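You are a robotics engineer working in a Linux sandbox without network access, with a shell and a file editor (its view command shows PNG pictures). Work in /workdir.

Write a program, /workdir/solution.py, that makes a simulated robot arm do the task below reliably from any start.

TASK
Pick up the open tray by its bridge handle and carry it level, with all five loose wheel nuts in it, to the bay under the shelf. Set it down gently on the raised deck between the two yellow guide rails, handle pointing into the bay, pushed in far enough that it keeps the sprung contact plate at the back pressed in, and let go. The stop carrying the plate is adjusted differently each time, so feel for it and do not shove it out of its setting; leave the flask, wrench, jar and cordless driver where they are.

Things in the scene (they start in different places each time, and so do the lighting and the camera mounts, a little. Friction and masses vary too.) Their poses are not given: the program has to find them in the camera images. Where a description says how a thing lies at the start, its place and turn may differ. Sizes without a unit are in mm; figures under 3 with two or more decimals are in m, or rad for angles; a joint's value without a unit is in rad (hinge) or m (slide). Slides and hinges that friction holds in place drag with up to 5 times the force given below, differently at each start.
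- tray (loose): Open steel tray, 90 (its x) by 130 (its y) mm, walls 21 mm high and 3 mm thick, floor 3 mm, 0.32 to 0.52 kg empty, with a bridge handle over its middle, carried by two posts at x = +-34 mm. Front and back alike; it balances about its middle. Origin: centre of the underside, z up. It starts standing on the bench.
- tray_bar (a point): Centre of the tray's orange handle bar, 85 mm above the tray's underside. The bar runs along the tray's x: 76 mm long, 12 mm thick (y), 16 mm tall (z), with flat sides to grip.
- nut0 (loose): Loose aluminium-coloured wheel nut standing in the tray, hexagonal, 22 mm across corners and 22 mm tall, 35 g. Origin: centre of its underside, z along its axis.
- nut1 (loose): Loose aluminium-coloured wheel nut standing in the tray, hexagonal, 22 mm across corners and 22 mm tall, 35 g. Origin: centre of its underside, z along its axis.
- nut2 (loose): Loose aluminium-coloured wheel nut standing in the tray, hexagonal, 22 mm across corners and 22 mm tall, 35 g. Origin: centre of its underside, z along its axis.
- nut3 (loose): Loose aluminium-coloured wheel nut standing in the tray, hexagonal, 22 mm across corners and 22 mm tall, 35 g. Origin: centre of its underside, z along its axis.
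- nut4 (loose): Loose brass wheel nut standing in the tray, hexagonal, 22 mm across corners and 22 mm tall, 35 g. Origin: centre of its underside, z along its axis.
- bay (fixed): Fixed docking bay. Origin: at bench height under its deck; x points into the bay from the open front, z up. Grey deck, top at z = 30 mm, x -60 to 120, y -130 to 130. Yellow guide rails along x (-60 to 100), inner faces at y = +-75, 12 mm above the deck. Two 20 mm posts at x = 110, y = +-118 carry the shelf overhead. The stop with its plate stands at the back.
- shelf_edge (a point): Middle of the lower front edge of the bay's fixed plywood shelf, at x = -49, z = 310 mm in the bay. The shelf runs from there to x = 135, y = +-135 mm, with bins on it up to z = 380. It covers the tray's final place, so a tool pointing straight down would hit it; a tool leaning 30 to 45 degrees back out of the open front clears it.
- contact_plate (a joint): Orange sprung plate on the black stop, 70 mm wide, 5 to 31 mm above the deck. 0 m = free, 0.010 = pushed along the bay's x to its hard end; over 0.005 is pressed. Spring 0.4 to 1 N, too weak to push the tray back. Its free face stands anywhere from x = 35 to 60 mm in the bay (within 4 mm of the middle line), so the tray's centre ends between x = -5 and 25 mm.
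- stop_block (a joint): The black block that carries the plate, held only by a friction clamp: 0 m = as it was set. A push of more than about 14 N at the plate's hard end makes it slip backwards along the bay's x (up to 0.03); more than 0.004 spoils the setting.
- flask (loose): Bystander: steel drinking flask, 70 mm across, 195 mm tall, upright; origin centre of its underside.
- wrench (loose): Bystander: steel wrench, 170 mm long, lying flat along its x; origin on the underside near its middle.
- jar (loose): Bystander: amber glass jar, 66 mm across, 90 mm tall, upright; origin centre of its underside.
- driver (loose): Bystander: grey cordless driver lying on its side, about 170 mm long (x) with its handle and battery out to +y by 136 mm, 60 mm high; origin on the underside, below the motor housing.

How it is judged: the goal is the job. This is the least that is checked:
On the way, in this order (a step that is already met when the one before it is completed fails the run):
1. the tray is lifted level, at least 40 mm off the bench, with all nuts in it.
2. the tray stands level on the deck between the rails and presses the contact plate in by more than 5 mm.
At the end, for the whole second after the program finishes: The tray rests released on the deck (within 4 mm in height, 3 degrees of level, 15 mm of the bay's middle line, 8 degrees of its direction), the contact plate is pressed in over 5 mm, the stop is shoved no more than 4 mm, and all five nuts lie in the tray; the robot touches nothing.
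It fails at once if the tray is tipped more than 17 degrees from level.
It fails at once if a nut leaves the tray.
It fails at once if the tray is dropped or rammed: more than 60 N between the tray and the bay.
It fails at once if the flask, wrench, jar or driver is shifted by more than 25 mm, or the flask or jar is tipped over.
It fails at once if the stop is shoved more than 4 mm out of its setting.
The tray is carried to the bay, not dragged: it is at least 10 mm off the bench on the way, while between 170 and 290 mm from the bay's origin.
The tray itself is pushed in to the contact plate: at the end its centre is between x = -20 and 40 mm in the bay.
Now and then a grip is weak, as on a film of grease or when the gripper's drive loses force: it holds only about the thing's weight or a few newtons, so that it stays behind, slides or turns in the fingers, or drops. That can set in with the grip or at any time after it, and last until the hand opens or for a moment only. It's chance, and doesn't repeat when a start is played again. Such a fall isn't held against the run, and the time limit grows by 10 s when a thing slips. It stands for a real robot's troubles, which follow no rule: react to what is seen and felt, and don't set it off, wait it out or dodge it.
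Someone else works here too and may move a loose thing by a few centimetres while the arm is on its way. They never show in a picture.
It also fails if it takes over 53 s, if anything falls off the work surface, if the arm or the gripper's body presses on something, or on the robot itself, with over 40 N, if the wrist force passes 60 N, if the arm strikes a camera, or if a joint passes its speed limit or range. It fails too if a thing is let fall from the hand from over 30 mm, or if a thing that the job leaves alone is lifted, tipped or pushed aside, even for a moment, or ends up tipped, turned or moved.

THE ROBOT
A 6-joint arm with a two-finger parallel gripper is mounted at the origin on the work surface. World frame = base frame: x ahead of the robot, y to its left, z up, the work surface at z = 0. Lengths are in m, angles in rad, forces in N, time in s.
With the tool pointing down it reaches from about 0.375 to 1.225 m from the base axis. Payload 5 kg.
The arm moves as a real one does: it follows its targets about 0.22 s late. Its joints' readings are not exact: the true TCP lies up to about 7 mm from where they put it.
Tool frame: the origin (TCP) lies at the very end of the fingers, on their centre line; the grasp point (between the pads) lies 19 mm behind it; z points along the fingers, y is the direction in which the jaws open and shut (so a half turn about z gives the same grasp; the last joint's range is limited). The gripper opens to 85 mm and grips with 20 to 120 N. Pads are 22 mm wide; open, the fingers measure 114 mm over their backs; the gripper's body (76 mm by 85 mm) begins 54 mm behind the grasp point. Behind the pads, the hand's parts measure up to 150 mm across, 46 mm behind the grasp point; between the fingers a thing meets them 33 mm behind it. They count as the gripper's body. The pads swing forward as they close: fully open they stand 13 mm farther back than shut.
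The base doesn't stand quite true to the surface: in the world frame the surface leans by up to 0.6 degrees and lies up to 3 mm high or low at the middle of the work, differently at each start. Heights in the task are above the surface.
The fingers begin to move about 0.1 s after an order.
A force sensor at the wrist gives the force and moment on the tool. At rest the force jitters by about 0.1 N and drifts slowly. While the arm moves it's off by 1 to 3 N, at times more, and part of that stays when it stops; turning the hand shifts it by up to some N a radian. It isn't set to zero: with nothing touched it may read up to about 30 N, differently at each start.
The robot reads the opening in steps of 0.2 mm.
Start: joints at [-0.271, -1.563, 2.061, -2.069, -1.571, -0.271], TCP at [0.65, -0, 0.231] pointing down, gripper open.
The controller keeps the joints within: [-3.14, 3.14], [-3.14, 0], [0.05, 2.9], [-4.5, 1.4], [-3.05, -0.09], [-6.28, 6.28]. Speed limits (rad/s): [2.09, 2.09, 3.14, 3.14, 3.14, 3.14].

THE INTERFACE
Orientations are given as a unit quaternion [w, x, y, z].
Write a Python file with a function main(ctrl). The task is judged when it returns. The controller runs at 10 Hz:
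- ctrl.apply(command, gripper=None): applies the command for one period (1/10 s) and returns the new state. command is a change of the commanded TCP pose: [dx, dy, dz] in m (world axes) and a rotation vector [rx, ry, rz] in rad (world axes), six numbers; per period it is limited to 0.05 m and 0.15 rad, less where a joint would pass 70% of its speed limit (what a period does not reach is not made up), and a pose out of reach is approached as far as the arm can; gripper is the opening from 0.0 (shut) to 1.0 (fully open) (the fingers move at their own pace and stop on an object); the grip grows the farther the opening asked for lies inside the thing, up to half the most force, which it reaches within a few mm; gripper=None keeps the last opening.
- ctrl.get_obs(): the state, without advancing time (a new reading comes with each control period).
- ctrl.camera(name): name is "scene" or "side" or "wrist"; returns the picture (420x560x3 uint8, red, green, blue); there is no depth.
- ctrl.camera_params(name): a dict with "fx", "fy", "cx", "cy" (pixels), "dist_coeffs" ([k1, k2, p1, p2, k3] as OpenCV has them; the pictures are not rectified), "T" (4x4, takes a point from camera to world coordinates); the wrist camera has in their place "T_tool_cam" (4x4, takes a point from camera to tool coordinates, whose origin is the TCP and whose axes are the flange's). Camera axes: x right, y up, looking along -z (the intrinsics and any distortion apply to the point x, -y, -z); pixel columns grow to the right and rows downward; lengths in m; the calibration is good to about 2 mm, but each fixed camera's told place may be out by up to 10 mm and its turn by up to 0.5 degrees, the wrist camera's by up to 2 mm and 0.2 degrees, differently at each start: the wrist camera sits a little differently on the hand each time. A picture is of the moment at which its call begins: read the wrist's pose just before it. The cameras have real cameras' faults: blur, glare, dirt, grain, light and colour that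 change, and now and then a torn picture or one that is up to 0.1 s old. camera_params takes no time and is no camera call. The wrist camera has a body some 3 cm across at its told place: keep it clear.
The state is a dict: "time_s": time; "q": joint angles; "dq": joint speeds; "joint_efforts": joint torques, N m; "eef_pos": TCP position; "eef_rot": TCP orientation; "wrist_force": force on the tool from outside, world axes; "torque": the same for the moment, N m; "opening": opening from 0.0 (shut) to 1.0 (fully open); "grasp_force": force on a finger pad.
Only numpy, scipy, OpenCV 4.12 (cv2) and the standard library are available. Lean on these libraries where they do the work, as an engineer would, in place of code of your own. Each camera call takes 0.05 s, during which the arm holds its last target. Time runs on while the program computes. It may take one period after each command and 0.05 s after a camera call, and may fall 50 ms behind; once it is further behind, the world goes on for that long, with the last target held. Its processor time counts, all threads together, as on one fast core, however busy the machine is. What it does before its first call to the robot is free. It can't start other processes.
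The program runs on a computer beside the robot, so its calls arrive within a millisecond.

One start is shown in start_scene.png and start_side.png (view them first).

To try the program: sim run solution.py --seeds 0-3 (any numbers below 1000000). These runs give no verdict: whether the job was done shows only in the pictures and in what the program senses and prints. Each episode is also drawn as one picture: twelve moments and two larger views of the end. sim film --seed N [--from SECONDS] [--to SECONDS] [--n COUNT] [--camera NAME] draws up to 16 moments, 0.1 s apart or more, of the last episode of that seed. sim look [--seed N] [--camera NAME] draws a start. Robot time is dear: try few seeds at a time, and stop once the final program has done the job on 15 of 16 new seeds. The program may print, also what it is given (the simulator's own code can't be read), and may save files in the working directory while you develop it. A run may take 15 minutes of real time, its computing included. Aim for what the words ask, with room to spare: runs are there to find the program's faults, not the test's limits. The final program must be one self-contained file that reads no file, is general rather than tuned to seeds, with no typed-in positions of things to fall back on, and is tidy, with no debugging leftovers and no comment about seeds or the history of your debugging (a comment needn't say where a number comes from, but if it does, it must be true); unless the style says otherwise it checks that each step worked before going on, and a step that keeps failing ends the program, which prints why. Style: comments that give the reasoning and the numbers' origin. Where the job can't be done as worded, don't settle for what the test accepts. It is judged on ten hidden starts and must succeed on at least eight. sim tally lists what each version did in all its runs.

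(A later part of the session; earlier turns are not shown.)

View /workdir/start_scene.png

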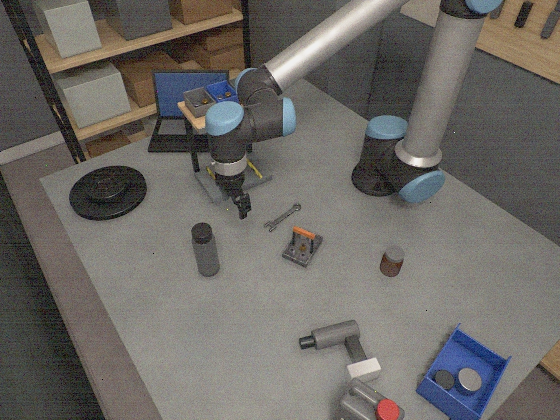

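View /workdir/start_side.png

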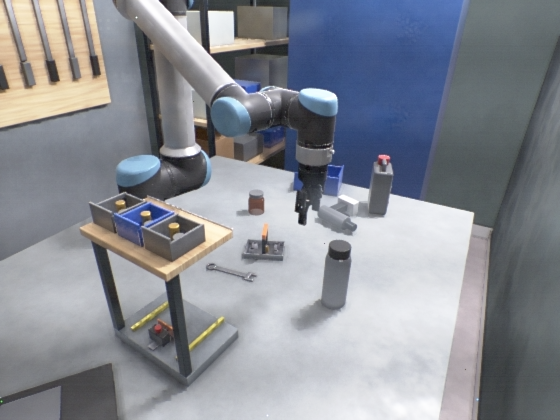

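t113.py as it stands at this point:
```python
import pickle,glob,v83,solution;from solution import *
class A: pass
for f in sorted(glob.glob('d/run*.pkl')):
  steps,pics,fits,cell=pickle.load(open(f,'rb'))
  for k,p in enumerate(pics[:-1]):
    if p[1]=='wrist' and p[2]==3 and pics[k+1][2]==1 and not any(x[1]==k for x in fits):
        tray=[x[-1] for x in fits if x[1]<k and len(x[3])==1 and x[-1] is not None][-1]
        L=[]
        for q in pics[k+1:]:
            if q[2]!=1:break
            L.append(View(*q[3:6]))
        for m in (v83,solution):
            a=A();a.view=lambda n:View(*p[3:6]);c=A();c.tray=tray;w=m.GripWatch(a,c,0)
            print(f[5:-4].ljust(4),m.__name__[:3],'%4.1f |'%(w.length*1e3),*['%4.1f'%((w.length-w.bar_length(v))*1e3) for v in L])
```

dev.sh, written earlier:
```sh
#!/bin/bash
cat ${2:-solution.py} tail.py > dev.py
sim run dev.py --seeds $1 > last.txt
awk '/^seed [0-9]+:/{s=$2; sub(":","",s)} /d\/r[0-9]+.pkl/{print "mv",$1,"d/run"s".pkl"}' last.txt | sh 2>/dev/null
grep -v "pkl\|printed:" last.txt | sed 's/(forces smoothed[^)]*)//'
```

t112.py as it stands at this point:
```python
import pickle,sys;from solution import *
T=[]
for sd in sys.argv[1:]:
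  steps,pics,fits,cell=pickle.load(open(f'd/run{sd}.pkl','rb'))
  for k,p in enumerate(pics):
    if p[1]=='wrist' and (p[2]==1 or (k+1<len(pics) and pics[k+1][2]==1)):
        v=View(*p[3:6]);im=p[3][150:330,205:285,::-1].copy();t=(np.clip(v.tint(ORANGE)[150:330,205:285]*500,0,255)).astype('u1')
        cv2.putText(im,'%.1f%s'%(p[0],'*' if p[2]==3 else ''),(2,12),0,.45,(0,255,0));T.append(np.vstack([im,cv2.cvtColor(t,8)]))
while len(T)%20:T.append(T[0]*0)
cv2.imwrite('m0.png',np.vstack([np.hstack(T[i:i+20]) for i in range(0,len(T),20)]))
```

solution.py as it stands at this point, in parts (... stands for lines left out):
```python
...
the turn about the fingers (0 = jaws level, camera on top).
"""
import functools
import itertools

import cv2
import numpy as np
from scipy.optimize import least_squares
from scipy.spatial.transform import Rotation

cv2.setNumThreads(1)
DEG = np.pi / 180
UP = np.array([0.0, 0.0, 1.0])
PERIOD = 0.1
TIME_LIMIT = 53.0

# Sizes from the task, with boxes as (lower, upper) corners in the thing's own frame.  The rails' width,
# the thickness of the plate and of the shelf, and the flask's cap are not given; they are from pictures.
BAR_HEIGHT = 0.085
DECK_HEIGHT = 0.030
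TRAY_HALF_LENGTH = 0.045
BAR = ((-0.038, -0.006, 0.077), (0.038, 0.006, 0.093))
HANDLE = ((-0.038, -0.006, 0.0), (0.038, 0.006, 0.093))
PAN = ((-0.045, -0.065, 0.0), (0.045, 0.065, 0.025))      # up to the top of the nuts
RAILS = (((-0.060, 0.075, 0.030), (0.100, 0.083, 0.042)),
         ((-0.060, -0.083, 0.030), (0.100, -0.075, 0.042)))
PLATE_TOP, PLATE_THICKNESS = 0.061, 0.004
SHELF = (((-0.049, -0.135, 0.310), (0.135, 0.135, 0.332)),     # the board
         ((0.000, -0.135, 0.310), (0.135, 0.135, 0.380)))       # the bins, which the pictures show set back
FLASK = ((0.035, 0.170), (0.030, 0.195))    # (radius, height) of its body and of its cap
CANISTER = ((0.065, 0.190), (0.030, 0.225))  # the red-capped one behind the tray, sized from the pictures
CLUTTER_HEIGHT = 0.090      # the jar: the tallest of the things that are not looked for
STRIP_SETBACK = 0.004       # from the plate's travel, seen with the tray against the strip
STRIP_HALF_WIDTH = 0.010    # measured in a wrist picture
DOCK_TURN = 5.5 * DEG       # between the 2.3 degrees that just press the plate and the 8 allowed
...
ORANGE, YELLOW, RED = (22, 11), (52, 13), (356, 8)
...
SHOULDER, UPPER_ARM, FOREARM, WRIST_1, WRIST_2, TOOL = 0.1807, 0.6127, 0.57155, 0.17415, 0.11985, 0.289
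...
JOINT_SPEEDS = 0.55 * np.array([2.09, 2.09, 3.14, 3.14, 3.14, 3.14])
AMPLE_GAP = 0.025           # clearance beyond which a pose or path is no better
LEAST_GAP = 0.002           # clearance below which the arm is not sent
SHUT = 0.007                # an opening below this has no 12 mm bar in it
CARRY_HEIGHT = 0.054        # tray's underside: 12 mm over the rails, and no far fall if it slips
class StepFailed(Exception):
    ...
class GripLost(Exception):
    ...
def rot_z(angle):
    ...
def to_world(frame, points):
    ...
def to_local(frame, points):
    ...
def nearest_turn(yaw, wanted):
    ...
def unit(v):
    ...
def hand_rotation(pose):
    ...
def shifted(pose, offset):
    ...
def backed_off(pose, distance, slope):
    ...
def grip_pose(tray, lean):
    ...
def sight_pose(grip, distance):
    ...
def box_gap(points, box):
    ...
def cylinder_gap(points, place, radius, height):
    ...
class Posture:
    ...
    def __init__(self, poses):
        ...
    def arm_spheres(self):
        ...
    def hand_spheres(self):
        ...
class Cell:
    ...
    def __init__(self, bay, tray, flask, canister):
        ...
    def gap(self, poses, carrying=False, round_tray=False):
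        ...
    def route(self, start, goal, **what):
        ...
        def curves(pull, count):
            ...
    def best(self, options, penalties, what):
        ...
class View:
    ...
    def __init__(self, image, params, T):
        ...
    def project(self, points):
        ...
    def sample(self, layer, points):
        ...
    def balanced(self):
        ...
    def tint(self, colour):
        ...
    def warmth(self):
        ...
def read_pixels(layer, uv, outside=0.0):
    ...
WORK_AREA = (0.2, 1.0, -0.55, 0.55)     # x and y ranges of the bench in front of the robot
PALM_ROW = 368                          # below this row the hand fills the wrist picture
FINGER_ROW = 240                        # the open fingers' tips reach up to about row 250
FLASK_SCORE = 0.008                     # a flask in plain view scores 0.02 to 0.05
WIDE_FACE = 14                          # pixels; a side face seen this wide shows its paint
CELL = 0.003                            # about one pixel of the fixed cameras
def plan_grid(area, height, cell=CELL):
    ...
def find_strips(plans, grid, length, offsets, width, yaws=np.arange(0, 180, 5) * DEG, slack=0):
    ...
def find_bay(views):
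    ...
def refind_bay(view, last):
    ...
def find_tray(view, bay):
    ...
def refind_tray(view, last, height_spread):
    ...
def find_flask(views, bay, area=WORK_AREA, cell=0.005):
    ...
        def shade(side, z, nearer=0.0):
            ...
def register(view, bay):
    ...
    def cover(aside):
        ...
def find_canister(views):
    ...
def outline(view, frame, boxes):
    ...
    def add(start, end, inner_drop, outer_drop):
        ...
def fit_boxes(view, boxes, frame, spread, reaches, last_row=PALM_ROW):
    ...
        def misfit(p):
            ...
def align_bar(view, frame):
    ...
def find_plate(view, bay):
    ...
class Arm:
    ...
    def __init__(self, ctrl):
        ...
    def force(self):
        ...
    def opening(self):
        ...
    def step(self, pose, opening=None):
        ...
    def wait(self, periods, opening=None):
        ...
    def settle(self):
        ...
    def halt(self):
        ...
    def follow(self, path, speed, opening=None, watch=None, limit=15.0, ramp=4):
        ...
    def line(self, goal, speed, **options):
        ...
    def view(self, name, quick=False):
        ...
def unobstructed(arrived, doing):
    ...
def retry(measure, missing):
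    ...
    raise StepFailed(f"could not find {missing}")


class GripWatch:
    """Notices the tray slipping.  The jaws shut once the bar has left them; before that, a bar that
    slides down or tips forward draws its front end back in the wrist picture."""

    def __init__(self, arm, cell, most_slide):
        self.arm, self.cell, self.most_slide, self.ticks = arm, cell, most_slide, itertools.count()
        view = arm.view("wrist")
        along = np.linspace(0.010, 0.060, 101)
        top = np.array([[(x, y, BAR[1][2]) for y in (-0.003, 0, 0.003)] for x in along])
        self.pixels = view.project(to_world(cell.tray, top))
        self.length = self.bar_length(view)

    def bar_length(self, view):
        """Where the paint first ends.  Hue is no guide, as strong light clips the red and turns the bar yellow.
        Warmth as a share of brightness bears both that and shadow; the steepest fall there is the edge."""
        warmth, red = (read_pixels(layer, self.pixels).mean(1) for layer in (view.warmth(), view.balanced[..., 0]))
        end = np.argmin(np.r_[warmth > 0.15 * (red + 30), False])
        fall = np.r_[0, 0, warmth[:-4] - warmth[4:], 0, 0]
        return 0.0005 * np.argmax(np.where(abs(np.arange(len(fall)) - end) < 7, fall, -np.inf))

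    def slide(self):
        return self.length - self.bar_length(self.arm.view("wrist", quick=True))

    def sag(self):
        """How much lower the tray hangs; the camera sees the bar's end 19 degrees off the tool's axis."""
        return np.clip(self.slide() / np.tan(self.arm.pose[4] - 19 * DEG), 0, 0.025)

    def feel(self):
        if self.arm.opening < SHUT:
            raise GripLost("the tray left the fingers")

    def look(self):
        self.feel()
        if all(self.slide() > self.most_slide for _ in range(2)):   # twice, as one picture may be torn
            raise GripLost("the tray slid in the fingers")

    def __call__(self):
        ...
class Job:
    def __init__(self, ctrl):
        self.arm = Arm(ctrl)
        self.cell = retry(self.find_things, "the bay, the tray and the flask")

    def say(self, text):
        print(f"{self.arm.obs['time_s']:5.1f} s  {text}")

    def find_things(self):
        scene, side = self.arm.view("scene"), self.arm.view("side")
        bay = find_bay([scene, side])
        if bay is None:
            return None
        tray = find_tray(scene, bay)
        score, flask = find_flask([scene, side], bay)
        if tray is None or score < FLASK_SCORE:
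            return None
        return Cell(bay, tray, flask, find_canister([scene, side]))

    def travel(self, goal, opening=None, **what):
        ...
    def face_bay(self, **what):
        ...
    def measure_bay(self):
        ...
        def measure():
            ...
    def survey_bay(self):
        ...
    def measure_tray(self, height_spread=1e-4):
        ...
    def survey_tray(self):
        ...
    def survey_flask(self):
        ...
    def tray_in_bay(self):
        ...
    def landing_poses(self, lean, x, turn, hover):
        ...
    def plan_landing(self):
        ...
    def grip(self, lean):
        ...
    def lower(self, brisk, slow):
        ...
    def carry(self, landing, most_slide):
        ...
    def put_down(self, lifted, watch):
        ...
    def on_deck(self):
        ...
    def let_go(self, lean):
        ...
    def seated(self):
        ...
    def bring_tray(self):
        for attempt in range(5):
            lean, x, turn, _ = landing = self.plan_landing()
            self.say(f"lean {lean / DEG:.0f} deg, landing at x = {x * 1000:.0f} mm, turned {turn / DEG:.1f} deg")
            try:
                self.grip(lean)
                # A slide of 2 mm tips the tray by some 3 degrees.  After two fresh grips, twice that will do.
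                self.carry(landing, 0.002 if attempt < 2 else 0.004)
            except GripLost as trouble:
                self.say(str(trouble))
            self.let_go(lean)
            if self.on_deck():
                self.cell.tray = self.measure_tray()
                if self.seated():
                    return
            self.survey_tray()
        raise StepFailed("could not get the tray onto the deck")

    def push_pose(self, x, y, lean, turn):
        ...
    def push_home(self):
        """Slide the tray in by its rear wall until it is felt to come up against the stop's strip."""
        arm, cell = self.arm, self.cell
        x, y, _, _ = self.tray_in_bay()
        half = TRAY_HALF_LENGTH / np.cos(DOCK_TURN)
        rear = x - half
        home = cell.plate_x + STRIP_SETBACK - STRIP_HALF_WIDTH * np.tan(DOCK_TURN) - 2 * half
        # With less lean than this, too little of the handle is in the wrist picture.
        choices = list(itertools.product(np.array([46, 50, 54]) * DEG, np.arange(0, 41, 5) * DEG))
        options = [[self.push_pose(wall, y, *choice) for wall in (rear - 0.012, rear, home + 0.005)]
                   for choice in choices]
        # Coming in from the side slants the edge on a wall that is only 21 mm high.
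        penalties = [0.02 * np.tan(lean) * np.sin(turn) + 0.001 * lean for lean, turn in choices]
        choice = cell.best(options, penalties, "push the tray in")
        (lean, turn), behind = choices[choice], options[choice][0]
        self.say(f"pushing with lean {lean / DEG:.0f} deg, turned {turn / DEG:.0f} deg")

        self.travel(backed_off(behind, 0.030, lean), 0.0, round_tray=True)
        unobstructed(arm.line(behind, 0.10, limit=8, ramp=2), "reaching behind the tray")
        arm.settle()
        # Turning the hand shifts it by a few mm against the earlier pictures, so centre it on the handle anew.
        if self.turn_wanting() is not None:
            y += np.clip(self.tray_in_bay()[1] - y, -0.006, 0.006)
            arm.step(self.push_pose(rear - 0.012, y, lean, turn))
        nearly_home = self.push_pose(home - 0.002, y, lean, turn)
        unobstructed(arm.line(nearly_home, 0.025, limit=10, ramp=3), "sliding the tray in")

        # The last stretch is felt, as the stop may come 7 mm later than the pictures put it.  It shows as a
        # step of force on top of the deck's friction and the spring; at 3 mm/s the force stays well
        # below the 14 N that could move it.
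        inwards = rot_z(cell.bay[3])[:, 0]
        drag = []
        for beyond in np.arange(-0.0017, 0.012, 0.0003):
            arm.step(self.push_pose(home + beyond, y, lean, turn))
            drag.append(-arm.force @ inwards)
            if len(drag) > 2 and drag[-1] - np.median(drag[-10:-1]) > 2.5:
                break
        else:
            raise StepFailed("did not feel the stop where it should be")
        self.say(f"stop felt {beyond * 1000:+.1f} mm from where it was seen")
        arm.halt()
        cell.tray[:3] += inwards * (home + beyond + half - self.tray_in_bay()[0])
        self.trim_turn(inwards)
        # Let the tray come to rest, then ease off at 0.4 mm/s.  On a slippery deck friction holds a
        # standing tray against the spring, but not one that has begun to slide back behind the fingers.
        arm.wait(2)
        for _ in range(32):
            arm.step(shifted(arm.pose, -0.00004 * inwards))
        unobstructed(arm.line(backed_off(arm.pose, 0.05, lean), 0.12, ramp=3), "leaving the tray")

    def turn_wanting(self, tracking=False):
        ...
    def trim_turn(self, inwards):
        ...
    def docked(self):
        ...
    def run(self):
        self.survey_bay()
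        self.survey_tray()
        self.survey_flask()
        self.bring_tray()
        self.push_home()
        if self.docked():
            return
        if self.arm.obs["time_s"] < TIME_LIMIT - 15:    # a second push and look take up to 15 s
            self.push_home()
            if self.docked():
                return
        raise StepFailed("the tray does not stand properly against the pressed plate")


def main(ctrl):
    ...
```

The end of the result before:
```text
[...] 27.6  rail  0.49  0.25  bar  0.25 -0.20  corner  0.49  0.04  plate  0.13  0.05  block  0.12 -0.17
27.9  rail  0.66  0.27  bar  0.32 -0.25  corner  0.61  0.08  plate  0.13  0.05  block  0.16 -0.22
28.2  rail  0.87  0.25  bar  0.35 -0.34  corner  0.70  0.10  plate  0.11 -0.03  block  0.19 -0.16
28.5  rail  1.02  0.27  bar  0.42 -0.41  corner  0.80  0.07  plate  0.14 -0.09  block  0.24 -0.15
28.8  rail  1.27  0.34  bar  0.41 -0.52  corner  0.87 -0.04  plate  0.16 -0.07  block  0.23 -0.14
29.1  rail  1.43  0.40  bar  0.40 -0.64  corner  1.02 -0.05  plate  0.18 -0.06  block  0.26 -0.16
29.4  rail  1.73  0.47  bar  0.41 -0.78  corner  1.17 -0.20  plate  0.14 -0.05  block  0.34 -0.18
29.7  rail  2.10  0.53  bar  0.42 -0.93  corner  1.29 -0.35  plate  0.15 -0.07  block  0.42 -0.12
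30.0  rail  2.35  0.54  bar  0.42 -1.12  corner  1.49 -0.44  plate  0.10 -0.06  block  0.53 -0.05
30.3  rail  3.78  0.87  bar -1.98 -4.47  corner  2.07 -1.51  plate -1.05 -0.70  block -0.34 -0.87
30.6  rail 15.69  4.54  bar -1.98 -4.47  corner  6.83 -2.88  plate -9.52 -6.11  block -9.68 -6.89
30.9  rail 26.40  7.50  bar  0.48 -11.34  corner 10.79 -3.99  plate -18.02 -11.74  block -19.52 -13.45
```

```bash
cd /workdir && cat > t116.py <<'EOF'
import pickle,glob;from solution import *
for f in sorted(glob.glob('d/run*.pkl')):
    steps,pics,fits,cell=pickle.load(open(f,'rb'));b=fits[0][-1];inw=rot_z(b[3])[:,0]
    C=np.array([s[0][:3]@inw for s in steps]);F=-np.array([s[2]['wrist_force'] for s in steps])@inw
    I=np.flatnonzero(abs(C-.0003)<8e-6)
    if len(I)<5: continue
    run=np.split(I,np.flatnonzero(np.diff(I)>1)+1);run=[r for r in run if len(r)>4][0];j=run[0]-1
    while C[j]>2e-4 or j>run[0]-4: j-=1
    print(f[5:-4],'drag %.2f'%(np.median(F[run[-10:-1]])-F[j-2:j+1].mean()))
EOF
python3 t116.py | sort -k3 -n | tr '\n' ';'
```

```text
2 drag 1.51;207 drag 1.72;19 drag 1.75;0 drag 1.78;303 drag 1.85;21 drag 1.86;10 drag 1.87;15 drag 1.91;7 drag 1.94;8 drag 1.98;17 drag 2.07;13 drag 2.14;16 drag 2.16;3 drag 2.17;5 drag 2.18;12 drag 2.25;22 drag 2.25;11 drag 2.30;6 drag 2.31;1 drag 2.34;9 drag 2.37;115 drag 2.51;110 drag 2.57;4 drag 2.67;14 drag 2.80;
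```

```bash
cd /workdir && python3 - <<'EOF'
s=open('solution.py').read()
a="""        for _ in range(32):
            arm.step(shifted(arm.pose, -0.00004 * inwards))
"""
b="""        for i in range(50):
            arm.step(shifted(arm.pose, -0.00007 * inwards))
        self.say('released')
"""
assert a in s
s=s.replace(a,b).replace("        if self.docked():\n            return\n        if self","        self.docked();return\n        if self")
open('exp9.py','w').write(s)
EOF
./dev.sh 2 exp9.py | grep -v "gap\|flask"; ./dev.sh 303 exp9.py | grep -v "gap\|flask"
```

```text
seed 2: ran (36.14 s, 0.89 s of it while the program computed)
  peaks : {'wrist_N': 6.18, 'joint_speed': 0.52}
      3.7 s  bay measured, plate at x = 43.3 mm
      5.5 s  lean 66 deg, landing at x = -32 mm, turned 5.5 deg
     11.4 s  tray lifted, 5.9 N
     17.0 s  tray set down, +2.2 mm from the expected height
     18.6 s  pushing with lean 54 deg, turned 10 deg
     26.5 s  stop felt +6.4 mm from where it was seen
     32.0 s  released
     34.7 s  plate pressed 5.2 mm, tray -1.0 mm off the middle, turned 4.2 deg
    done: the tray is docked
          slides 0.0 0.0 0.0 0.0 0.0 0.0 -0.5 -0.5
seed 2 drawn, picture: /workdir/pics/film_104_2.png
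1 run
seed 303: ran (39.19 s, 0.84 s of it while the program computed)
  peaks : {'wrist_N': 9.85, 'joint_speed': 0.44}
      3.5 s  bay measured, plate at x = 40.5 mm
      5.1 s  lean 60 deg, landing at x = -22 mm, turned 5.5 deg
     11.0 s  tray lifted, 7.1 N
     16.8 s  tray set down, +0.7 mm from the expected height
     18.4 s  pushing with lean 46 deg, turned 0 deg
     25.0 s  stop felt +3.7 mm from where it was seen
     25.1 s  trimming the tray's turn by +2.8 deg
     34.9 s  released
     37.7 s  plate pressed 5.5 mm, tray -0.9 mm off the middle, turned 4.5 deg
    done: the tray is docked
          slides 0.0 0.0 0.0 0.0 0.0 -0.5 0.0
seed 303 drawn, picture: /workdir/pics/film_105_303.png
1 run
```

```bash
cd /workdir && python3 - <<'EOF'
s=open('solution.py').read()
def rep(a,b):
    global s
    assert s.count(a)==1,(s.count(a),a)
    s=s.replace(a,b)
rep("""        self.trim_turn(inwards)
        # Let the tray come to rest, then ease off at 0.4 mm/s.  On a slippery deck friction holds a
        # standing tray against the spring, but not one that has begun to slide back behind the fingers.
        arm.wait(2)
        for _ in range(32):
            arm.step(shifted(arm.pose, -0.00004 * inwards))
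""","""        if self.time_left() > 13:       # up to 5 s to trim, 8 s to let go and check
            self.trim_turn(inwards)
        # On a slippery deck the spring slides the tray back behind the fingers until friction holds it, and
        # let go at once it would overshoot.  So ease off over 3 mm: 1 for the arm's give, 2 for the tray.
        for _ in range(40):
            arm.step(shifted(arm.pose, -0.000075 * inwards))
""")
rep("TIME_LIMIT = 53.0\n","TIME_LIMIT, SLIP_ALLOWANCE = 53.0, 10.0\n")
rep("""        self.arm = Arm(ctrl)
        self.cell""","""        self.arm = Arm(ctrl)
        self.deadline = TIME_LIMIT
        self.cell""")
rep("""    def find_things(self):""","""    def time_left(self):
        return self.deadline - self.arm.obs["time_s"]

    def find_things(self):""")
rep("""                self.say(str(trouble))
""","""                self.say(str(trouble))
                self.deadline = TIME_LIMIT + SLIP_ALLOWANCE
""")
rep("""        if self.arm.obs["time_s"] < TIME_LIMIT - 15:    # a second push and look take up to 15 s
""","""        if self.time_left() > 16:       # a second push and look take up to 15 s
""")
open('solution.py','w').write(s)
EOF
awk 'length>120{print FNR": "length}' solution.py; md5sum solution.py; sim run solution.py --seeds 400-405 | sed 's/(forces smoothed[^)]*)//' | grep -v printed | tee fin9.txt
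```

```text
f1d7a950843d34e17336de3f4983e268  solution.py
seed 400: stopped at 53.00 s: out of time (53.0 s, 0.78 s of it while the program computed)
  peaks : {'wrist_N': 6.46, 'joint_speed': 0.35}
      3.4 s  bay measured, plate at x = 56.5 mm
      5.1 s  lean 52 deg, landing at x = -22 mm, turned 5.5 deg
     18.2 s  the tray slid in the fingers
     21.1 s  lean 52 deg, landing at x = -22 mm, turned 5.5 deg
     33.8 s  the tray slid in the fingers
     36.7 s  lean 52 deg, landing at x = -22 mm, turned 5.5 deg
     50.6 s  the tray slid in the fingers
seed 401: stopped at 53.00 s: out of time (53.0 s, 0.74 s of it while the program computed)
  peaks : {'wrist_N': 6.84, 'joint_speed': 0.4}
      3.1 s  bay measured, plate at x = 49.5 mm
      5.1 s  lean 52 deg, landing at x = -22 mm, turned 5.5 deg
     19.2 s  the tray slid in the fingers
     22.1 s  lean 52 deg, landing at x = -22 mm, turned 5.5 deg
     34.7 s  the tray slid in the fingers
     37.6 s  lean 52 deg, landing at x = -22 mm, turned 5.5 deg
     43.7 s  tray lifted, 8.0 N
     52.1 s  the tray slid in the fingers
seed 402: ran (36.56 s, 0.76 s of it while the program computed)
  peaks : {'wrist_N': 9.39, 'joint_speed': 0.49}
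      3.5 s  bay measured, plate at x = 44.5 mm
      5.2 s  lean 64 deg, landing at x = -22 mm, turned 5.5 deg
     12.6 s  tray lifted, 6.9 N
     19.1 s  tray set down, +0.2 mm from the expected height
     20.7 s  pushing with lean 54 deg, turned 0 deg
     28.1 s  stop felt +4.6 mm from where it was seen
     35.1 s  plate pressed 7.0 mm, tray -0.5 mm off the middle, turned 5.3 deg
    done: the tray is docked
seed 403: ran (34.97 s, 0.87 s of it while the program computed)
  peaks : {'wrist_N': 8.01, 'joint_speed': 0.42}
      3.3 s  bay measured, plate at x = 35.7 mm
      5.2 s  lean 52 deg, landing at x = -22 mm, turned 5.5 deg
     11.5 s  tray lifted, 8.2 N
     18.3 s  tray set down, -0.4 mm from the expected height
     19.9 s  pushing with lean 46 deg, turned 0 deg
     26.5 s  stop felt +3.7 mm from where it was seen
     33.5 s  plate pressed 6.4 mm, tray -1.7 mm off the middle, turned 5.1 deg
    done: the tray is docked
seed 404: ran (36.65 s, 0.85 s of it while the program computed)
  peaks : {'wrist_N': 12.22, 'joint_speed': 0.5}
      3.5 s  bay measured, plate at x = 38.8 mm
      4.8 s  lean 60 deg, landing at x = -22 mm, turned 5.5 deg
     10.7 s  tray lifted, 8.7 N
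     15.8 s  tray set down, +2.0 mm from the expected height
     17.4 s  pushing with lean 46 deg, turned 0 deg
     24.3 s  stop felt +4.3 mm from where it was seen
     24.4 s  trimming the tray's turn by +1.9 deg
     35.2 s  plate pressed 6.3 mm, tray -2.9 mm off the middle, turned 5.2 deg
    done: the tray is docked
seed 405: ran (38.18 s, 0.83 s of it while the program computed)
  peaks : {'wrist_N': 12.51, 'joint_speed': 0.43}
      3.2 s  bay measured, plate at x = 37.9 mm
      5.0 s  lean 52 deg, landing at x = -22 mm, turned 5.5 deg
     11.2 s  tray lifted, 7.8 N
     17.4 s  tray set down, -0.4 mm from the expected height
     19.0 s  pushing with lean 46 deg, turned 0 deg
     25.9 s  stop felt +5.2 mm from where it was seen
     26.0 s  trimming the tray's turn by +1.2 deg
     36.7 s  plate pressed 6.3 mm, tray -1.5 mm off the middle, turned 5.2 deg
    done: the tray is docked
seed 400 drawn, picture: /workdir/pics/film_111_400.png
seed 401 drawn, picture: /workdir/pics/film_111_401.png
seed 402 drawn, picture: /workdir/pics/film_111_402.png
seed 403 drawn, picture: /workdir/pics/film_111_403.png
seed 404 drawn, picture: /workdir/pics/film_111_404.png
seed 405 drawn, picture: /workdir/pics/film_111_405.png
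6 run
```

```bash
cd /workdir && sed 's/for attempt in range(5)/for attempt in range(1)/' solution.py > exp9.py && ./dev.sh 400-401 exp9.py | grep -v "gap\|flask"; sed -i 's/t=(np.clip(v.tint(ORANGE)\[150:330,205:285\]\*500/t=(np.clip((v.warmth()\/(v.balanced[...,0]+30))[150:330,205:285]*500/' t112.py; python3 t112.py 400 401 305; python3 -c "
import cv2;im=cv2.imread('m0.png');cv2.imwrite('m0.png',cv2.resize(im,None,fx=1.2,fy=1.2))"
```

View /workdir/m0.png

```text
seed 400: ran (23.71 s, 0.86 s of it while the program computed)
  peaks : {'wrist_N': 6.45, 'joint_speed': 0.35}
      3.5 s  bay measured, plate at x = 56.4 mm
      5.2 s  lean 52 deg, landing at x = -22 mm, turned 5.5 deg
     19.4 s  the tray slid in the fingers
    stopped: could not get the tray onto the deck
          slides 0.0 0.0 28.0 0.0 26.0 28.0 28.0
seed 401: ran (24.87 s, 0.87 s of it while the program computed)
  peaks : {'wrist_N': 6.82, 'joint_speed': 0.4}
      3.3 s  bay measured, plate at x = 49.5 mm
      5.2 s  lean 52 deg, landing at x = -22 mm, turned 5.5 deg
     11.5 s  tray lifted, 8.3 N
     20.5 s  the tray slid in the fingers
    stopped: could not get the tray onto the deck
          slides 0.0 -0.5 16.0 0.0 17.5 -0.5 11.0 0.0 -0.5 5.5 25.5 27.0
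seed 400 drawn, picture: /workdir/pics/film_113_400.png
seed 401 drawn, picture: /workdir/pics/film_113_401.png
2 run
```

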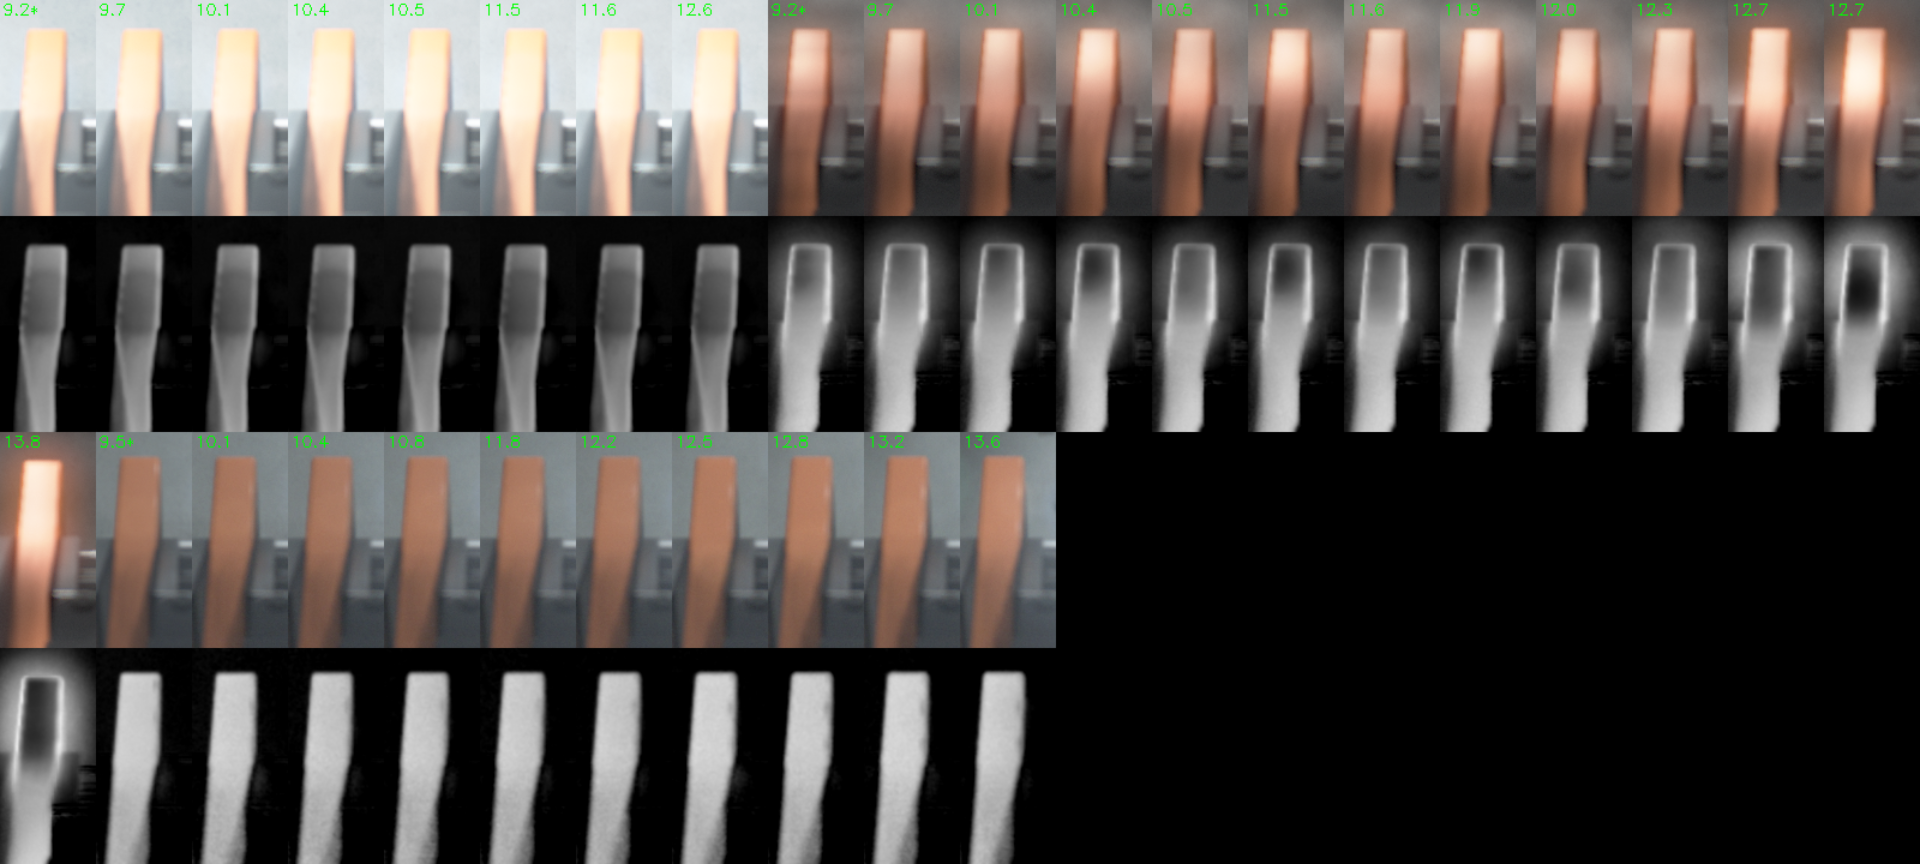

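```bash
cd /workdir && cp solution.py v111.py && python3 - <<'EOF'
s=open('solution.py').read()
i=s.index("    def __init__(self, arm, cell, most_slide):");j=s.index("    def slide(self):")
s=s[:i]+'''    ALONG = np.arange(0.010, 0.041, 0.0005)     # from the fingertips to just past the bar's end

    def __init__(self, arm, cell, most_slide):
        self.arm, self.cell, self.most_slide, self.ticks = arm, cell, most_slide, itertools.count()
        view = arm.view("wrist")
        top = np.array([[(x, y, BAR[1][2]) for y in np.linspace(-0.003, 0.003, 7)] for x in self.ALONG])
        self.pixels = view.project(to_world(cell.tray, top))
        self.end = self.bar_end(view)

    def bar_end(self, view):
        """The farthest place with either paint or a sharp edge.  Glare can bleach the paint and the
        background can hide the edge, but only a slip takes both away."""
        colours = read_pixels(view.balanced, self.pixels).mean(1)
        painted = colours[:, 0] - colours[:, 2] > 0.15 * (colours[:, 0] + 30)
        step = np.pad(np.linalg.norm(colours[:-2] - colours[2:], axis=1), 1)
        edge = (step > 12) & (step == maximum_filter1d(step, 9))
        found = self.ALONG[edge | binary_erosion(painted, iterations=3)]    # blur spreads the paint
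        return min(found.max(initial=self.ALONG[0]), BAR[1][0])

'''+s[j:]
s=s.replace("return self.length - self.bar_length(self.arm","return self.end - self.bar_end(self.arm")
s=s.replace("from scipy.optimize","from scipy.ndimage import binary_erosion, maximum_filter1d\nfrom scipy.optimize")
open('solution.py','w').write(s)
EOF
cat > t113.py <<'EOF'
import pickle,glob,sys,solution;from solution import *
class A: pass
rng=np.random.default_rng(0);worst={}
for f in sorted(glob.glob('d/run*.pkl')):
  steps,pics,fits,cell=pickle.load(open(f,'rb'))
  for k,p in enumerate(pics[:-1]):
    if p[1]=='wrist' and p[2]==3 and pics[k+1][2]==1 and not any(x[1]==k for x in fits):
        tray=[x[-1] for x in fits if x[1]<k and len(x[3])==1 and x[-1] is not None][-1]
        L=[]
        for q in pics[k+1:]:
            if q[2]!=1:break
            L.append(q)
        a=A();a.view=lambda n:View(*p[3:6]);c=A();c.tray=tray;w=GripWatch(a,c,0)
        base=np.array([w.end-w.bar_end(View(*q[3:6])) for q in L])*1e3;ex=''
        for name,fn in dict(x15=lambda i:i*1.5,x2=lambda i:i*2.,dark=lambda i:i*.4,veil=lambda i:i*.4+90,blur=lambda i:cv2.GaussianBlur(i,(0,0),2.5)).items():
            r=np.array([w.end-w.bar_end(View(np.clip(fn(q[3]),0,255),*q[4:6])) for q in L])*1e3
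            n=((r>2)&(base<=2)).sum();m=((r<=2)&(base>2)).sum();t=worst.setdefault(name,[0,0,0]);t[0]+=n;t[1]+=m;t[2]+=len(r)
        print(f[5:-4].ljust(4),'%4.1f |'%(w.end*1e3),*['%4.1f'%x for x in base])
print('false, missed, of',worst)
EOF
python3 t113.py
```

```text
0    37.5 |  0.0  0.0  0.0  0.0  0.0  0.0  0.0 -0.5
1    38.0 |  0.0  0.0  0.0  0.0  0.0  0.0  0.0  0.0  0.0
10   38.0 |  3.0
10   38.0 |  0.0  0.0  0.0  0.0  0.0  0.0  0.0  0.0  0.0
11   38.0 |  0.0  0.0  0.0  0.0  0.0  0.0  0.0  0.0  0.0  0.0  0.0
110  38.0 |  0.0  0.0  0.0  0.0  0.0  0.0  0.0  0.0  0.0  0.0
115  38.0 |  0.0  0.0  0.0  0.0  0.0  0.0  0.0  0.0  0.0
12   38.0 |  3.0  3.5  3.0  3.0  3.0  3.0  3.0  3.0  3.0  3.5
13   38.0 |  0.0  0.0  0.0  0.0  0.0  0.0  0.0  0.0  0.0  0.0
14   38.0 |  0.0  0.0  0.0  0.0  0.0  0.0  0.0  0.0
15   38.0 |  0.0  0.0  0.0  0.0  0.0  0.0  0.0  0.0
16   38.0 |  0.0  0.0  0.0  0.0  0.0  0.0  0.0  0.0
17   38.0 |  0.0  0.0  0.0  0.0  0.0  0.0  0.0  0.0  0.0  0.0
19   38.0 |  0.0  0.0  0.0  0.0  0.0  0.0  0.0  0.5
19   38.0 |  0.0  0.0  0.0  0.0  0.0
2    38.0 |  0.0  0.0  0.0  0.0  0.0  0.0  0.0  0.0
202  38.0 |  0.0  0.0  0.0  4.5  4.5  4.5
202  38.0 |  0.0  0.0  0.0  0.0  0.0  0.0  0.0  0.0  0.0  0.0  0.0  0.0
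202  38.0 |  0.0  0.0  0.0  0.0  0.0  0.0
202  38.0 |  0.0  0.0  0.0  0.0
207  37.5 |  2.5  2.5  2.5
207  37.5 |  0.0  0.0 -0.5 -0.5 -0.5 -0.5 -0.5  0.0
21   38.0 |  0.0  0.0  0.0  0.0  0.0  0.0  0.0  0.0 28.0
21   38.0 |  0.0  0.0  0.0  0.0  0.0  0.0  0.0
22   38.0 |  0.0  0.0  0.0  0.0  0.0  0.0  0.0  0.0  0.0  0.0  0.0
3    38.0 |  0.0  0.0  0.0  0.0  0.0  0.0  0.0  0.0  0.0  0.0  0.0
303  38.0 |  0.0  0.0  0.0  0.0  0.0  0.0  0.0
305  38.0 |  0.0  0.0  0.0  0.0  0.0  0.0  0.0  0.0  0.0
4    38.0 |  0.0  0.0  0.0  0.0  0.0  0.0  0.0  0.0  0.0  0.0
400  38.0 |  0.0  0.0  0.0  0.0  0.0  0.0  0.0
401  37.5 |  0.0  0.0  0.0  0.0  0.0  0.0  0.0  0.0 -0.5 -0.5 -0.5 -0.5
5    38.0 |  0.0  0.0  0.0  0.0  0.0  0.0  0.0  0.0  0.0
6    38.0 |  0.0  0.0  0.0  0.0  0.0  0.0  0.0  0.0
7    38.0 |  0.0  0.0  0.0  0.0  0.0  0.0  0.0  0.0  0.0
8    38.0 |  0.0  0.0  0.0  0.0  0.0  0.0  0.0
9    38.0 |  0.0  0.0  0.0  0.0  0.0  0.0  0.0  0.0
false, missed, of {'x15': [np.int64(20), np.int64(0), 295], 'x2': [np.int64(115), np.int64(2), 295], 'dark': [np.int64(5), np.int64(0), 295], 'veil': [np.int64(57), np.int64(0), 295], 'blur': [np.int64(4), np.int64(0), 295]}
```

```bash
cd /workdir && python3 - <<'EOF'
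s=open('solution.py').read()
i=s.index("    def __init__(self, arm, cell, most_slide):");j=s.index("    def feel(self):")
s=s[:i]+'''    def __init__(self, arm, cell, most_slide):
        self.arm, self.cell, self.most_slide, self.ticks = arm, cell, most_slide, itertools.count()
        view = arm.view("wrist")
        top = np.array([[(x, y, BAR[1][2]) for y in np.linspace(-0.003, 0.003, 7)] for x in self.ALONG])
        self.pixels = view.project(to_world(cell.tray, top))
        self.end, self.slid = self.bar_end(view), 0.0

    def bar_end(self, view):
        """The farthest sharp edge, if there is paint before it and none beyond.  Otherwise glare or the
        background hides the end, which is no sign of a slip, so it is taken to be in its place."""
        colours = read_pixels(view.balanced, self.pixels).mean(1)
        painted = colours[:, 0] - colours[:, 2] > 0.15 * (colours[:, 0] + 30)
        step = np.pad(np.linalg.norm(colours[:-2] - colours[2:], axis=1), 1)
        edges = np.flatnonzero((step > 10) & (step == maximum_filter1d(step, 9)))
        if len(edges) and painted[max(edges[-1] - 4, 0)] and not painted[edges[-1] + 4:].any():
            return min(self.ALONG[edges[-1]], BAR[1][0])
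        return BAR[1][0]

    def slide(self):
        return self.end - self.bar_end(self.arm.view("wrist", quick=True))

    def sag(self):
        """How much lower the tray hangs; the camera sees the bar's end 19 degrees off the tool's axis."""
        return min(max(self.slid, self.slide()) / np.tan(self.arm.pose[4] - 19 * DEG), 0.025)

'''+s[j:]
a='''        if all(self.slide() > self.most_slide for _ in range(2)):   # twice, as one picture may be torn
            raise GripLost("the tray slid in the fingers")
'''
b='''        if self.slide() > self.most_slide and (slid := self.slide()) > self.most_slide:     # one may be torn
            self.slid = slid
            raise GripLost("the tray slid in the fingers")
'''
assert a in s
s=s.replace(a,b).replace("binary_erosion, ","")
open('solution.py','w').write(s)
EOF
python3 t113.py | awk '{m=0;for(i=4;i<=NF;i++)if($i+0>0.6)m=1} m||/false/'
```

```text
10   38.0 |  3.0
12   38.0 |  3.0  3.5  3.0  3.0  3.0  3.0  3.0  3.0  3.0  3.5
202  38.0 |  0.0  0.0  0.0  4.5  4.5  4.5
207  37.5 |  2.5  2.5  2.5
false, missed, of {'x15': [np.int64(0), np.int64(4), 295], 'x2': [np.int64(0), np.int64(16), 295], 'dark': [np.int64(0), np.int64(0), 295], 'veil': [np.int64(0), np.int64(10), 295], 'blur': [np.int64(0), np.int64(0), 295]}
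```

```bash
cd /workdir && awk 'length>120{print FNR": "length}' solution.py; md5sum solution.py; sim run solution.py --seeds 400-401 | sed 's/(forces smoothed[^)]*)//' | grep -v "printed\|drawn" | tee fin10.txt;  sim run solution.py --seeds 500-503 | sed 's/(forces smoothed[^)]*)//' | grep -v printed | tee fin11.txt
```

```text
8df7687f1ebae36680532d6253737150  solution.py
seed 400: ran (45.55 s, 0.9 s of it while the program computed)
  peaks : {'wrist_N': 7.69, 'joint_speed': 0.43}
      3.5 s  bay measured, plate at x = 56.4 mm
      5.2 s  lean 52 deg, landing at x = -22 mm, turned 5.5 deg
     10.6 s  the tray slid in the fingers
     13.5 s  lean 52 deg, landing at x = -22 mm, turned 5.5 deg
     19.4 s  tray lifted, 8.0 N
     25.2 s  tray set down, +2.5 mm from the expected height
     26.8 s  pushing with lean 46 deg, turned 0 deg
     34.9 s  stop felt +6.1 mm from where it was seen
     35.0 s  trimming the tray's turn by -0.9 deg
     44.1 s  plate pressed 7.2 mm, tray -0.6 mm off the middle, turned 5.6 deg
    done: the tray is docked
seed 401: ran (35.33 s, 0.92 s of it while the program computed)
  peaks : {'wrist_N': 9.59, 'joint_speed': 0.43}
      3.3 s  bay measured, plate at x = 49.5 mm
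      5.3 s  lean 52 deg, landing at x = -22 mm, turned 5.5 deg
     11.5 s  tray lifted, 7.9 N
     18.0 s  tray set down, +1.0 mm from the expected height
     19.6 s  pushing with lean 46 deg, turned 0 deg
     26.8 s  stop felt +4.0 mm from where it was seen
     33.9 s  plate pressed 6.7 mm, tray +0.6 mm off the middle, turned 5.7 deg
    done: the tray is docked
2 run
seed 500: ran (36.41 s, 0.86 s of it while the program computed)
  peaks : {'wrist_N': 9.67, 'joint_speed': 0.43}
      3.5 s  bay measured, plate at x = 59.7 mm
      5.7 s  lean 54 deg, landing at x = -22 mm, turned 5.5 deg
     11.6 s  tray lifted, 7.3 N
     18.7 s  tray set down, +0.1 mm from the expected height
     20.3 s  pushing with lean 46 deg, turned 0 deg
     27.9 s  stop felt +3.7 mm from where it was seen
     35.0 s  plate pressed 7.2 mm, tray -1.4 mm off the middle, turned 5.3 deg
    done: the tray is docked
seed 501: ran (6.87 s, 0.87 s of it while the program computed)
  peaks : {'wrist_N': 3.12, 'joint_speed': 0.43}
      3.3 s  bay measured, plate at x = 40.2 mm
    stopped: the shelf and the flask leave the arm no room to set the tray down (best clearance -5 mm)
seed 502: ran (47.16 s, 0.86 s of it while the program computed)
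  peaks : {'wrist_N': 8.6, 'joint_speed': 0.43}
      3.5 s  bay measured, plate at x = 50.8 mm
      5.4 s  lean 52 deg, landing at x = -22 mm, turned 5.5 deg
     14.7 s  the tray slid in the fingers
     17.6 s  lean 52 deg, landing at x = -22 mm, turned 5.5 deg
     23.6 s  tray lifted, 8.0 N
     30.2 s  tray set down, +0.9 mm from the expected height
     31.8 s  pushing with lean 46 deg, turned 0 deg
     38.7 s  stop felt +3.7 mm from where it was seen
     45.7 s  plate pressed 6.7 mm, tray +0.5 mm off the middle, turned 5.2 deg
    done: the tray is docked
seed 503: ran (36.18 s, 0.88 s of it while the program computed)
  peaks : {'wrist_N': 8.33, 'joint_speed': 0.43}
      3.5 s  bay measured, plate at x = 59.9 mm
      5.3 s  lean 52 deg, landing at x = -22 mm, turned 5.5 deg
     11.4 s  tray lifted, 7.1 N
     18.3 s  tray set down, -0.8 mm from the expected height
     19.9 s  pushing with lean 46 deg, turned 0 deg
     27.7 s  stop felt +5.2 mm from where it was seen
     34.7 s  plate pressed 7.5 mm, tray -1.4 mm off the middle, turned 5.5 deg
    done: the tray is docked
seed 500 drawn, picture: /workdir/pics/film_119_500.png
seed 501 drawn, picture: /workdir/pics/film_119_501.png
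seed 502 drawn, picture: /workdir/pics/film_119_502.png
seed 503 drawn, picture: /workdir/pics/film_119_503.png
4 run
```

View /workdir/pics/film_119_501.png

```bash
cd /workdir && ./dev.sh 501; cat off1.py; python3 -c "
import pickle;d=pickle.load(open('d/layouts.pkl','rb'));print(type(d),len(d),d[0])"
```

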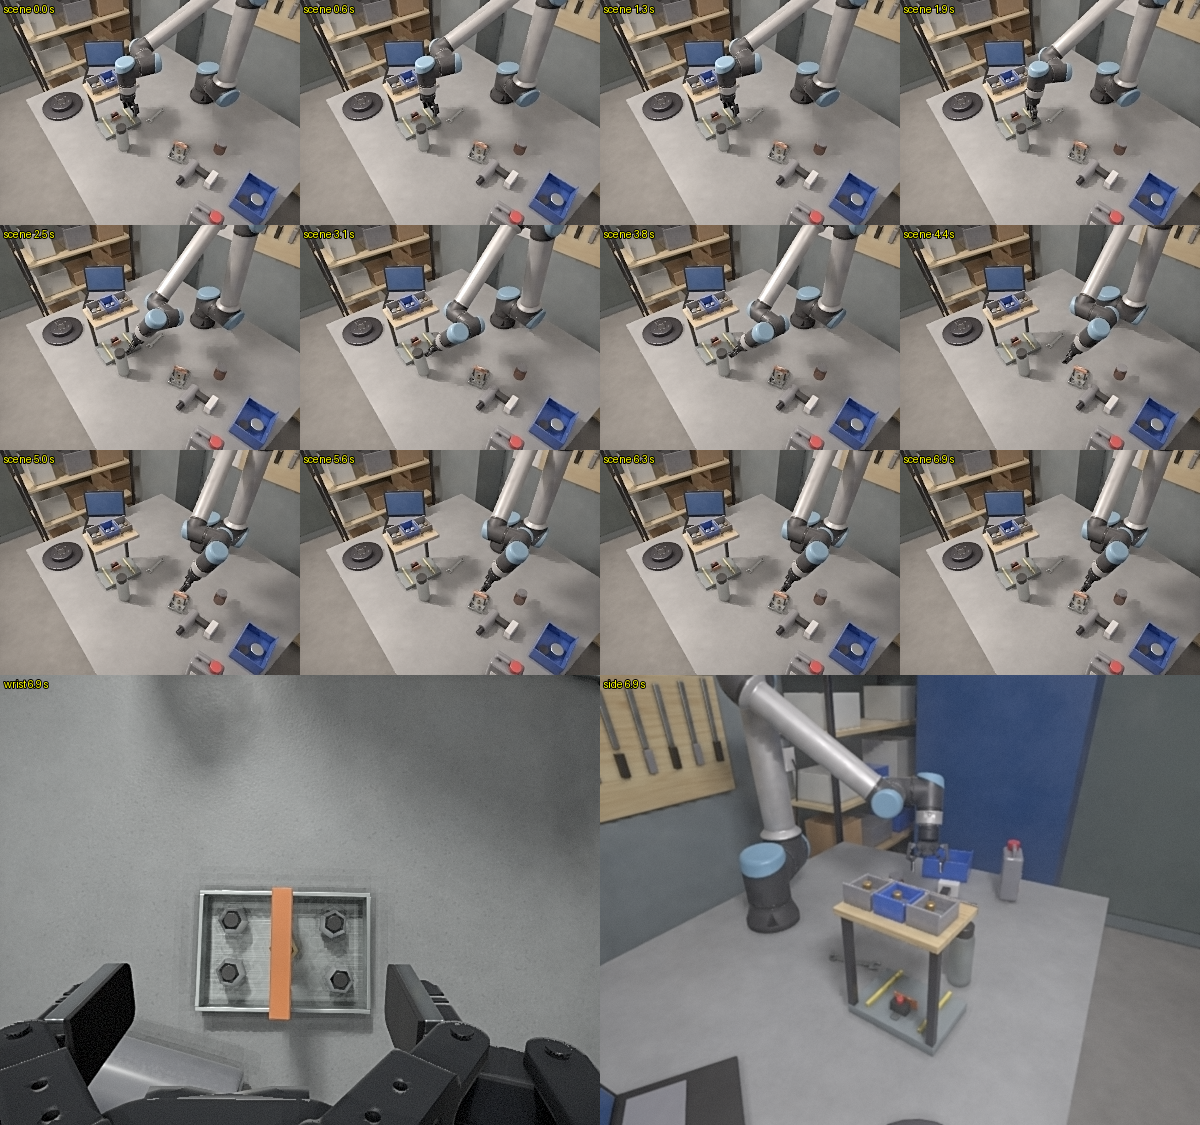

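```text
seed 501: ran (6.9 s, 0.9 s of it while the program computed)
  peaks : {'wrist_N': 3.12, 'joint_speed': 0.43}
          flask 0.019 [0.735 0.025] [array([0., 0.]), array([0., 0.])]
          gap look into the bay [15.]
      3.3 s  bay measured, plate at x = 40.3 mm
          gap look at the tray [256.]
          flask 0.033 [0.731 0.021] [array([-0.004, -0.004]), array([0.   , 0.024])]
    stopped: the shelf and the flask leave the arm no room to set the tray down (best clearance -5 mm)
          slides
seed 501 drawn, picture: /workdir/pics/film_120_501.png
1 run
from solution import *
import pickle,time
np.set_printoptions(precision=3,suppress=True,linewidth=200)
print(Posture(np.array([[.65,0,.2313,0,0,0]])).joints)
class A: pass
for i in range(24):
    D=pickle.load(open(f'd/start{i}.pkl','rb'));t0=time.process_time()
    V=[View(np.median(D[c][1],0),D[c][0],D[c][0]['T']) for c in ('scene','side')]
    bay=find_bay(V);tray=find_tray(V[0],bay);s,fl=find_flask(V,bay);t1=time.process_time()
    j=Job.__new__(Job);j.cell=c=Cell(bay,tray,fl,find_canister(V));c.plate_x=.06
    out=f'{i} {c.canister} '
    pose=[np.array([.65,0,.2313,0,0,0])]
    def travel(goal,opening=None,**w):
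        global out
        p=c.route(pose[0],goal,**w);pose[0]=goal;out+=f' [{c.gap(p,**w).min()*1000:.0f} {np.linalg.norm(p[30]-(p[29]+p[30])/2+(p[29]+p[30])/2-(p[0]+p[-1])/2):.2f}]'
    j.travel=travel
    try:
        j.face_bay();l,x,t,h=j.plan_landing();out+=f' lean {l/DEG:.0f} x {x} h {h:.3f} t {t/DEG:.1f}'
        g=grip_pose(tray,l);travel(sight_pose(g,.1));pose[0]=shifted(g,.054*UP)
        o,d,b=j.landing_poses(l,x,t,h);travel(o,carrying=True);out+=str((c.gap(np.array([g,o,d,b]))*1000).round())
    except StepFailed as e: out+=str(e)
    print(out,'%.2f %.2f'%(t1-t0,time.process_time()-t1))
<class 'list'> 24 (array([ 0.53449213, -0.20145632,  0.        ]), np.float64(-1.954768762233649), array([0.452, 0.194, 0.088]), np.float64(-1.5707963267948963), array([0.695, 0.05 , 0.   ]))
```

```bash
cd /workdir && cat > t117.py <<'EOF'
import pickle;from solution import *
np.set_printoptions(precision=1,suppress=True,linewidth=200)
for sd in (501,18):
    steps,pics,fits,cd=pickle.load(open(f'd/run{sd}.pkl','rb'));c=Cell(cd['bay'],cd['tray'],cd['flask'],cd['canister'])
    print(sd,'flask in bay',to_local(c.bay,c.flask)*1e3,c.bay[3]/DEG)
    for turn,y,back,shallow in [(8,0,0,0),(8,-.003,0,0),(8,0,0,.008),(8,0,.01,0),(10,-.002,0,0),(12,-.003,0,0),(14,-.004,0,0),(10,-.002,0,.006)]:
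        best=[]
        for lean in np.arange(36,72,1)*DEG:
            d=grip_pose(np.r_[to_world(c.bay,[-.042-back,y,.03]),c.bay[3]+turn*DEG],lean);d=backed_off(d,shallow,lean)
            g=c.gap(np.array([shifted(d,.018*UP),d,backed_off(d,.065,lean)]));best.append((g.min()*1e3,lean/DEG,*(g*1e3)))
        print(turn,y,back,shallow,np.array(max(best)))
EOF
python3 t117.py
```

```text
501 flask in bay [-157.    56.7   -5.3] -95.59799076107686
8 0 0 0 [-5.9 44.  -5.9 -5.8 -5.4]
8 -0.003 0 0 [-5.9 44.  -5.9 -5.8 -5.4]
8 0 0 0.008 [-1.1 44.  -1.1 -1.1  0.4]
8 0 0.01 0 [-3.7 42.  -3.7 -3.7 -2.8]
10 -0.002 0 0 [-6.7 45.  -3.6 -3.2 -6.7]
12 -0.003 0 0 [-6.4 45.  -4.7 -1.4 -6.4]
14 -0.004 0 0 [-5.4 45.  -5.1  1.6 -5.4]
10 -0.002 0 0.006 [-2.5 45.   0.  -1.2 -2.5]
18 flask in bay [-211.4   29.6   -8. ] -111.50365117861973
8 0 0 0 [-10.2  55.   -9.8 -10.2 -10. ]
8 -0.003 0 0 [-9.9 55.  -9.9 -8.3 -8.1]
8 0 0 0.008 [-8.2 54.  -6.8 -8.2 -6.2]
8 0 0.01 0 [-9.4 52.  -9.3 -9.4 -7.1]
10 -0.002 0 0 [-8.8 57.  -6.3 -8.6 -8.8]
12 -0.003 0 0 [-7.7 58.  -5.3 -5.  -7.7]
14 -0.004 0 0 [-6.  57.  -5.3 -4.7 -6. ]
10 -0.002 0 0.006 [-7.3 55.  -7.3 -5.8 -5.7]
```

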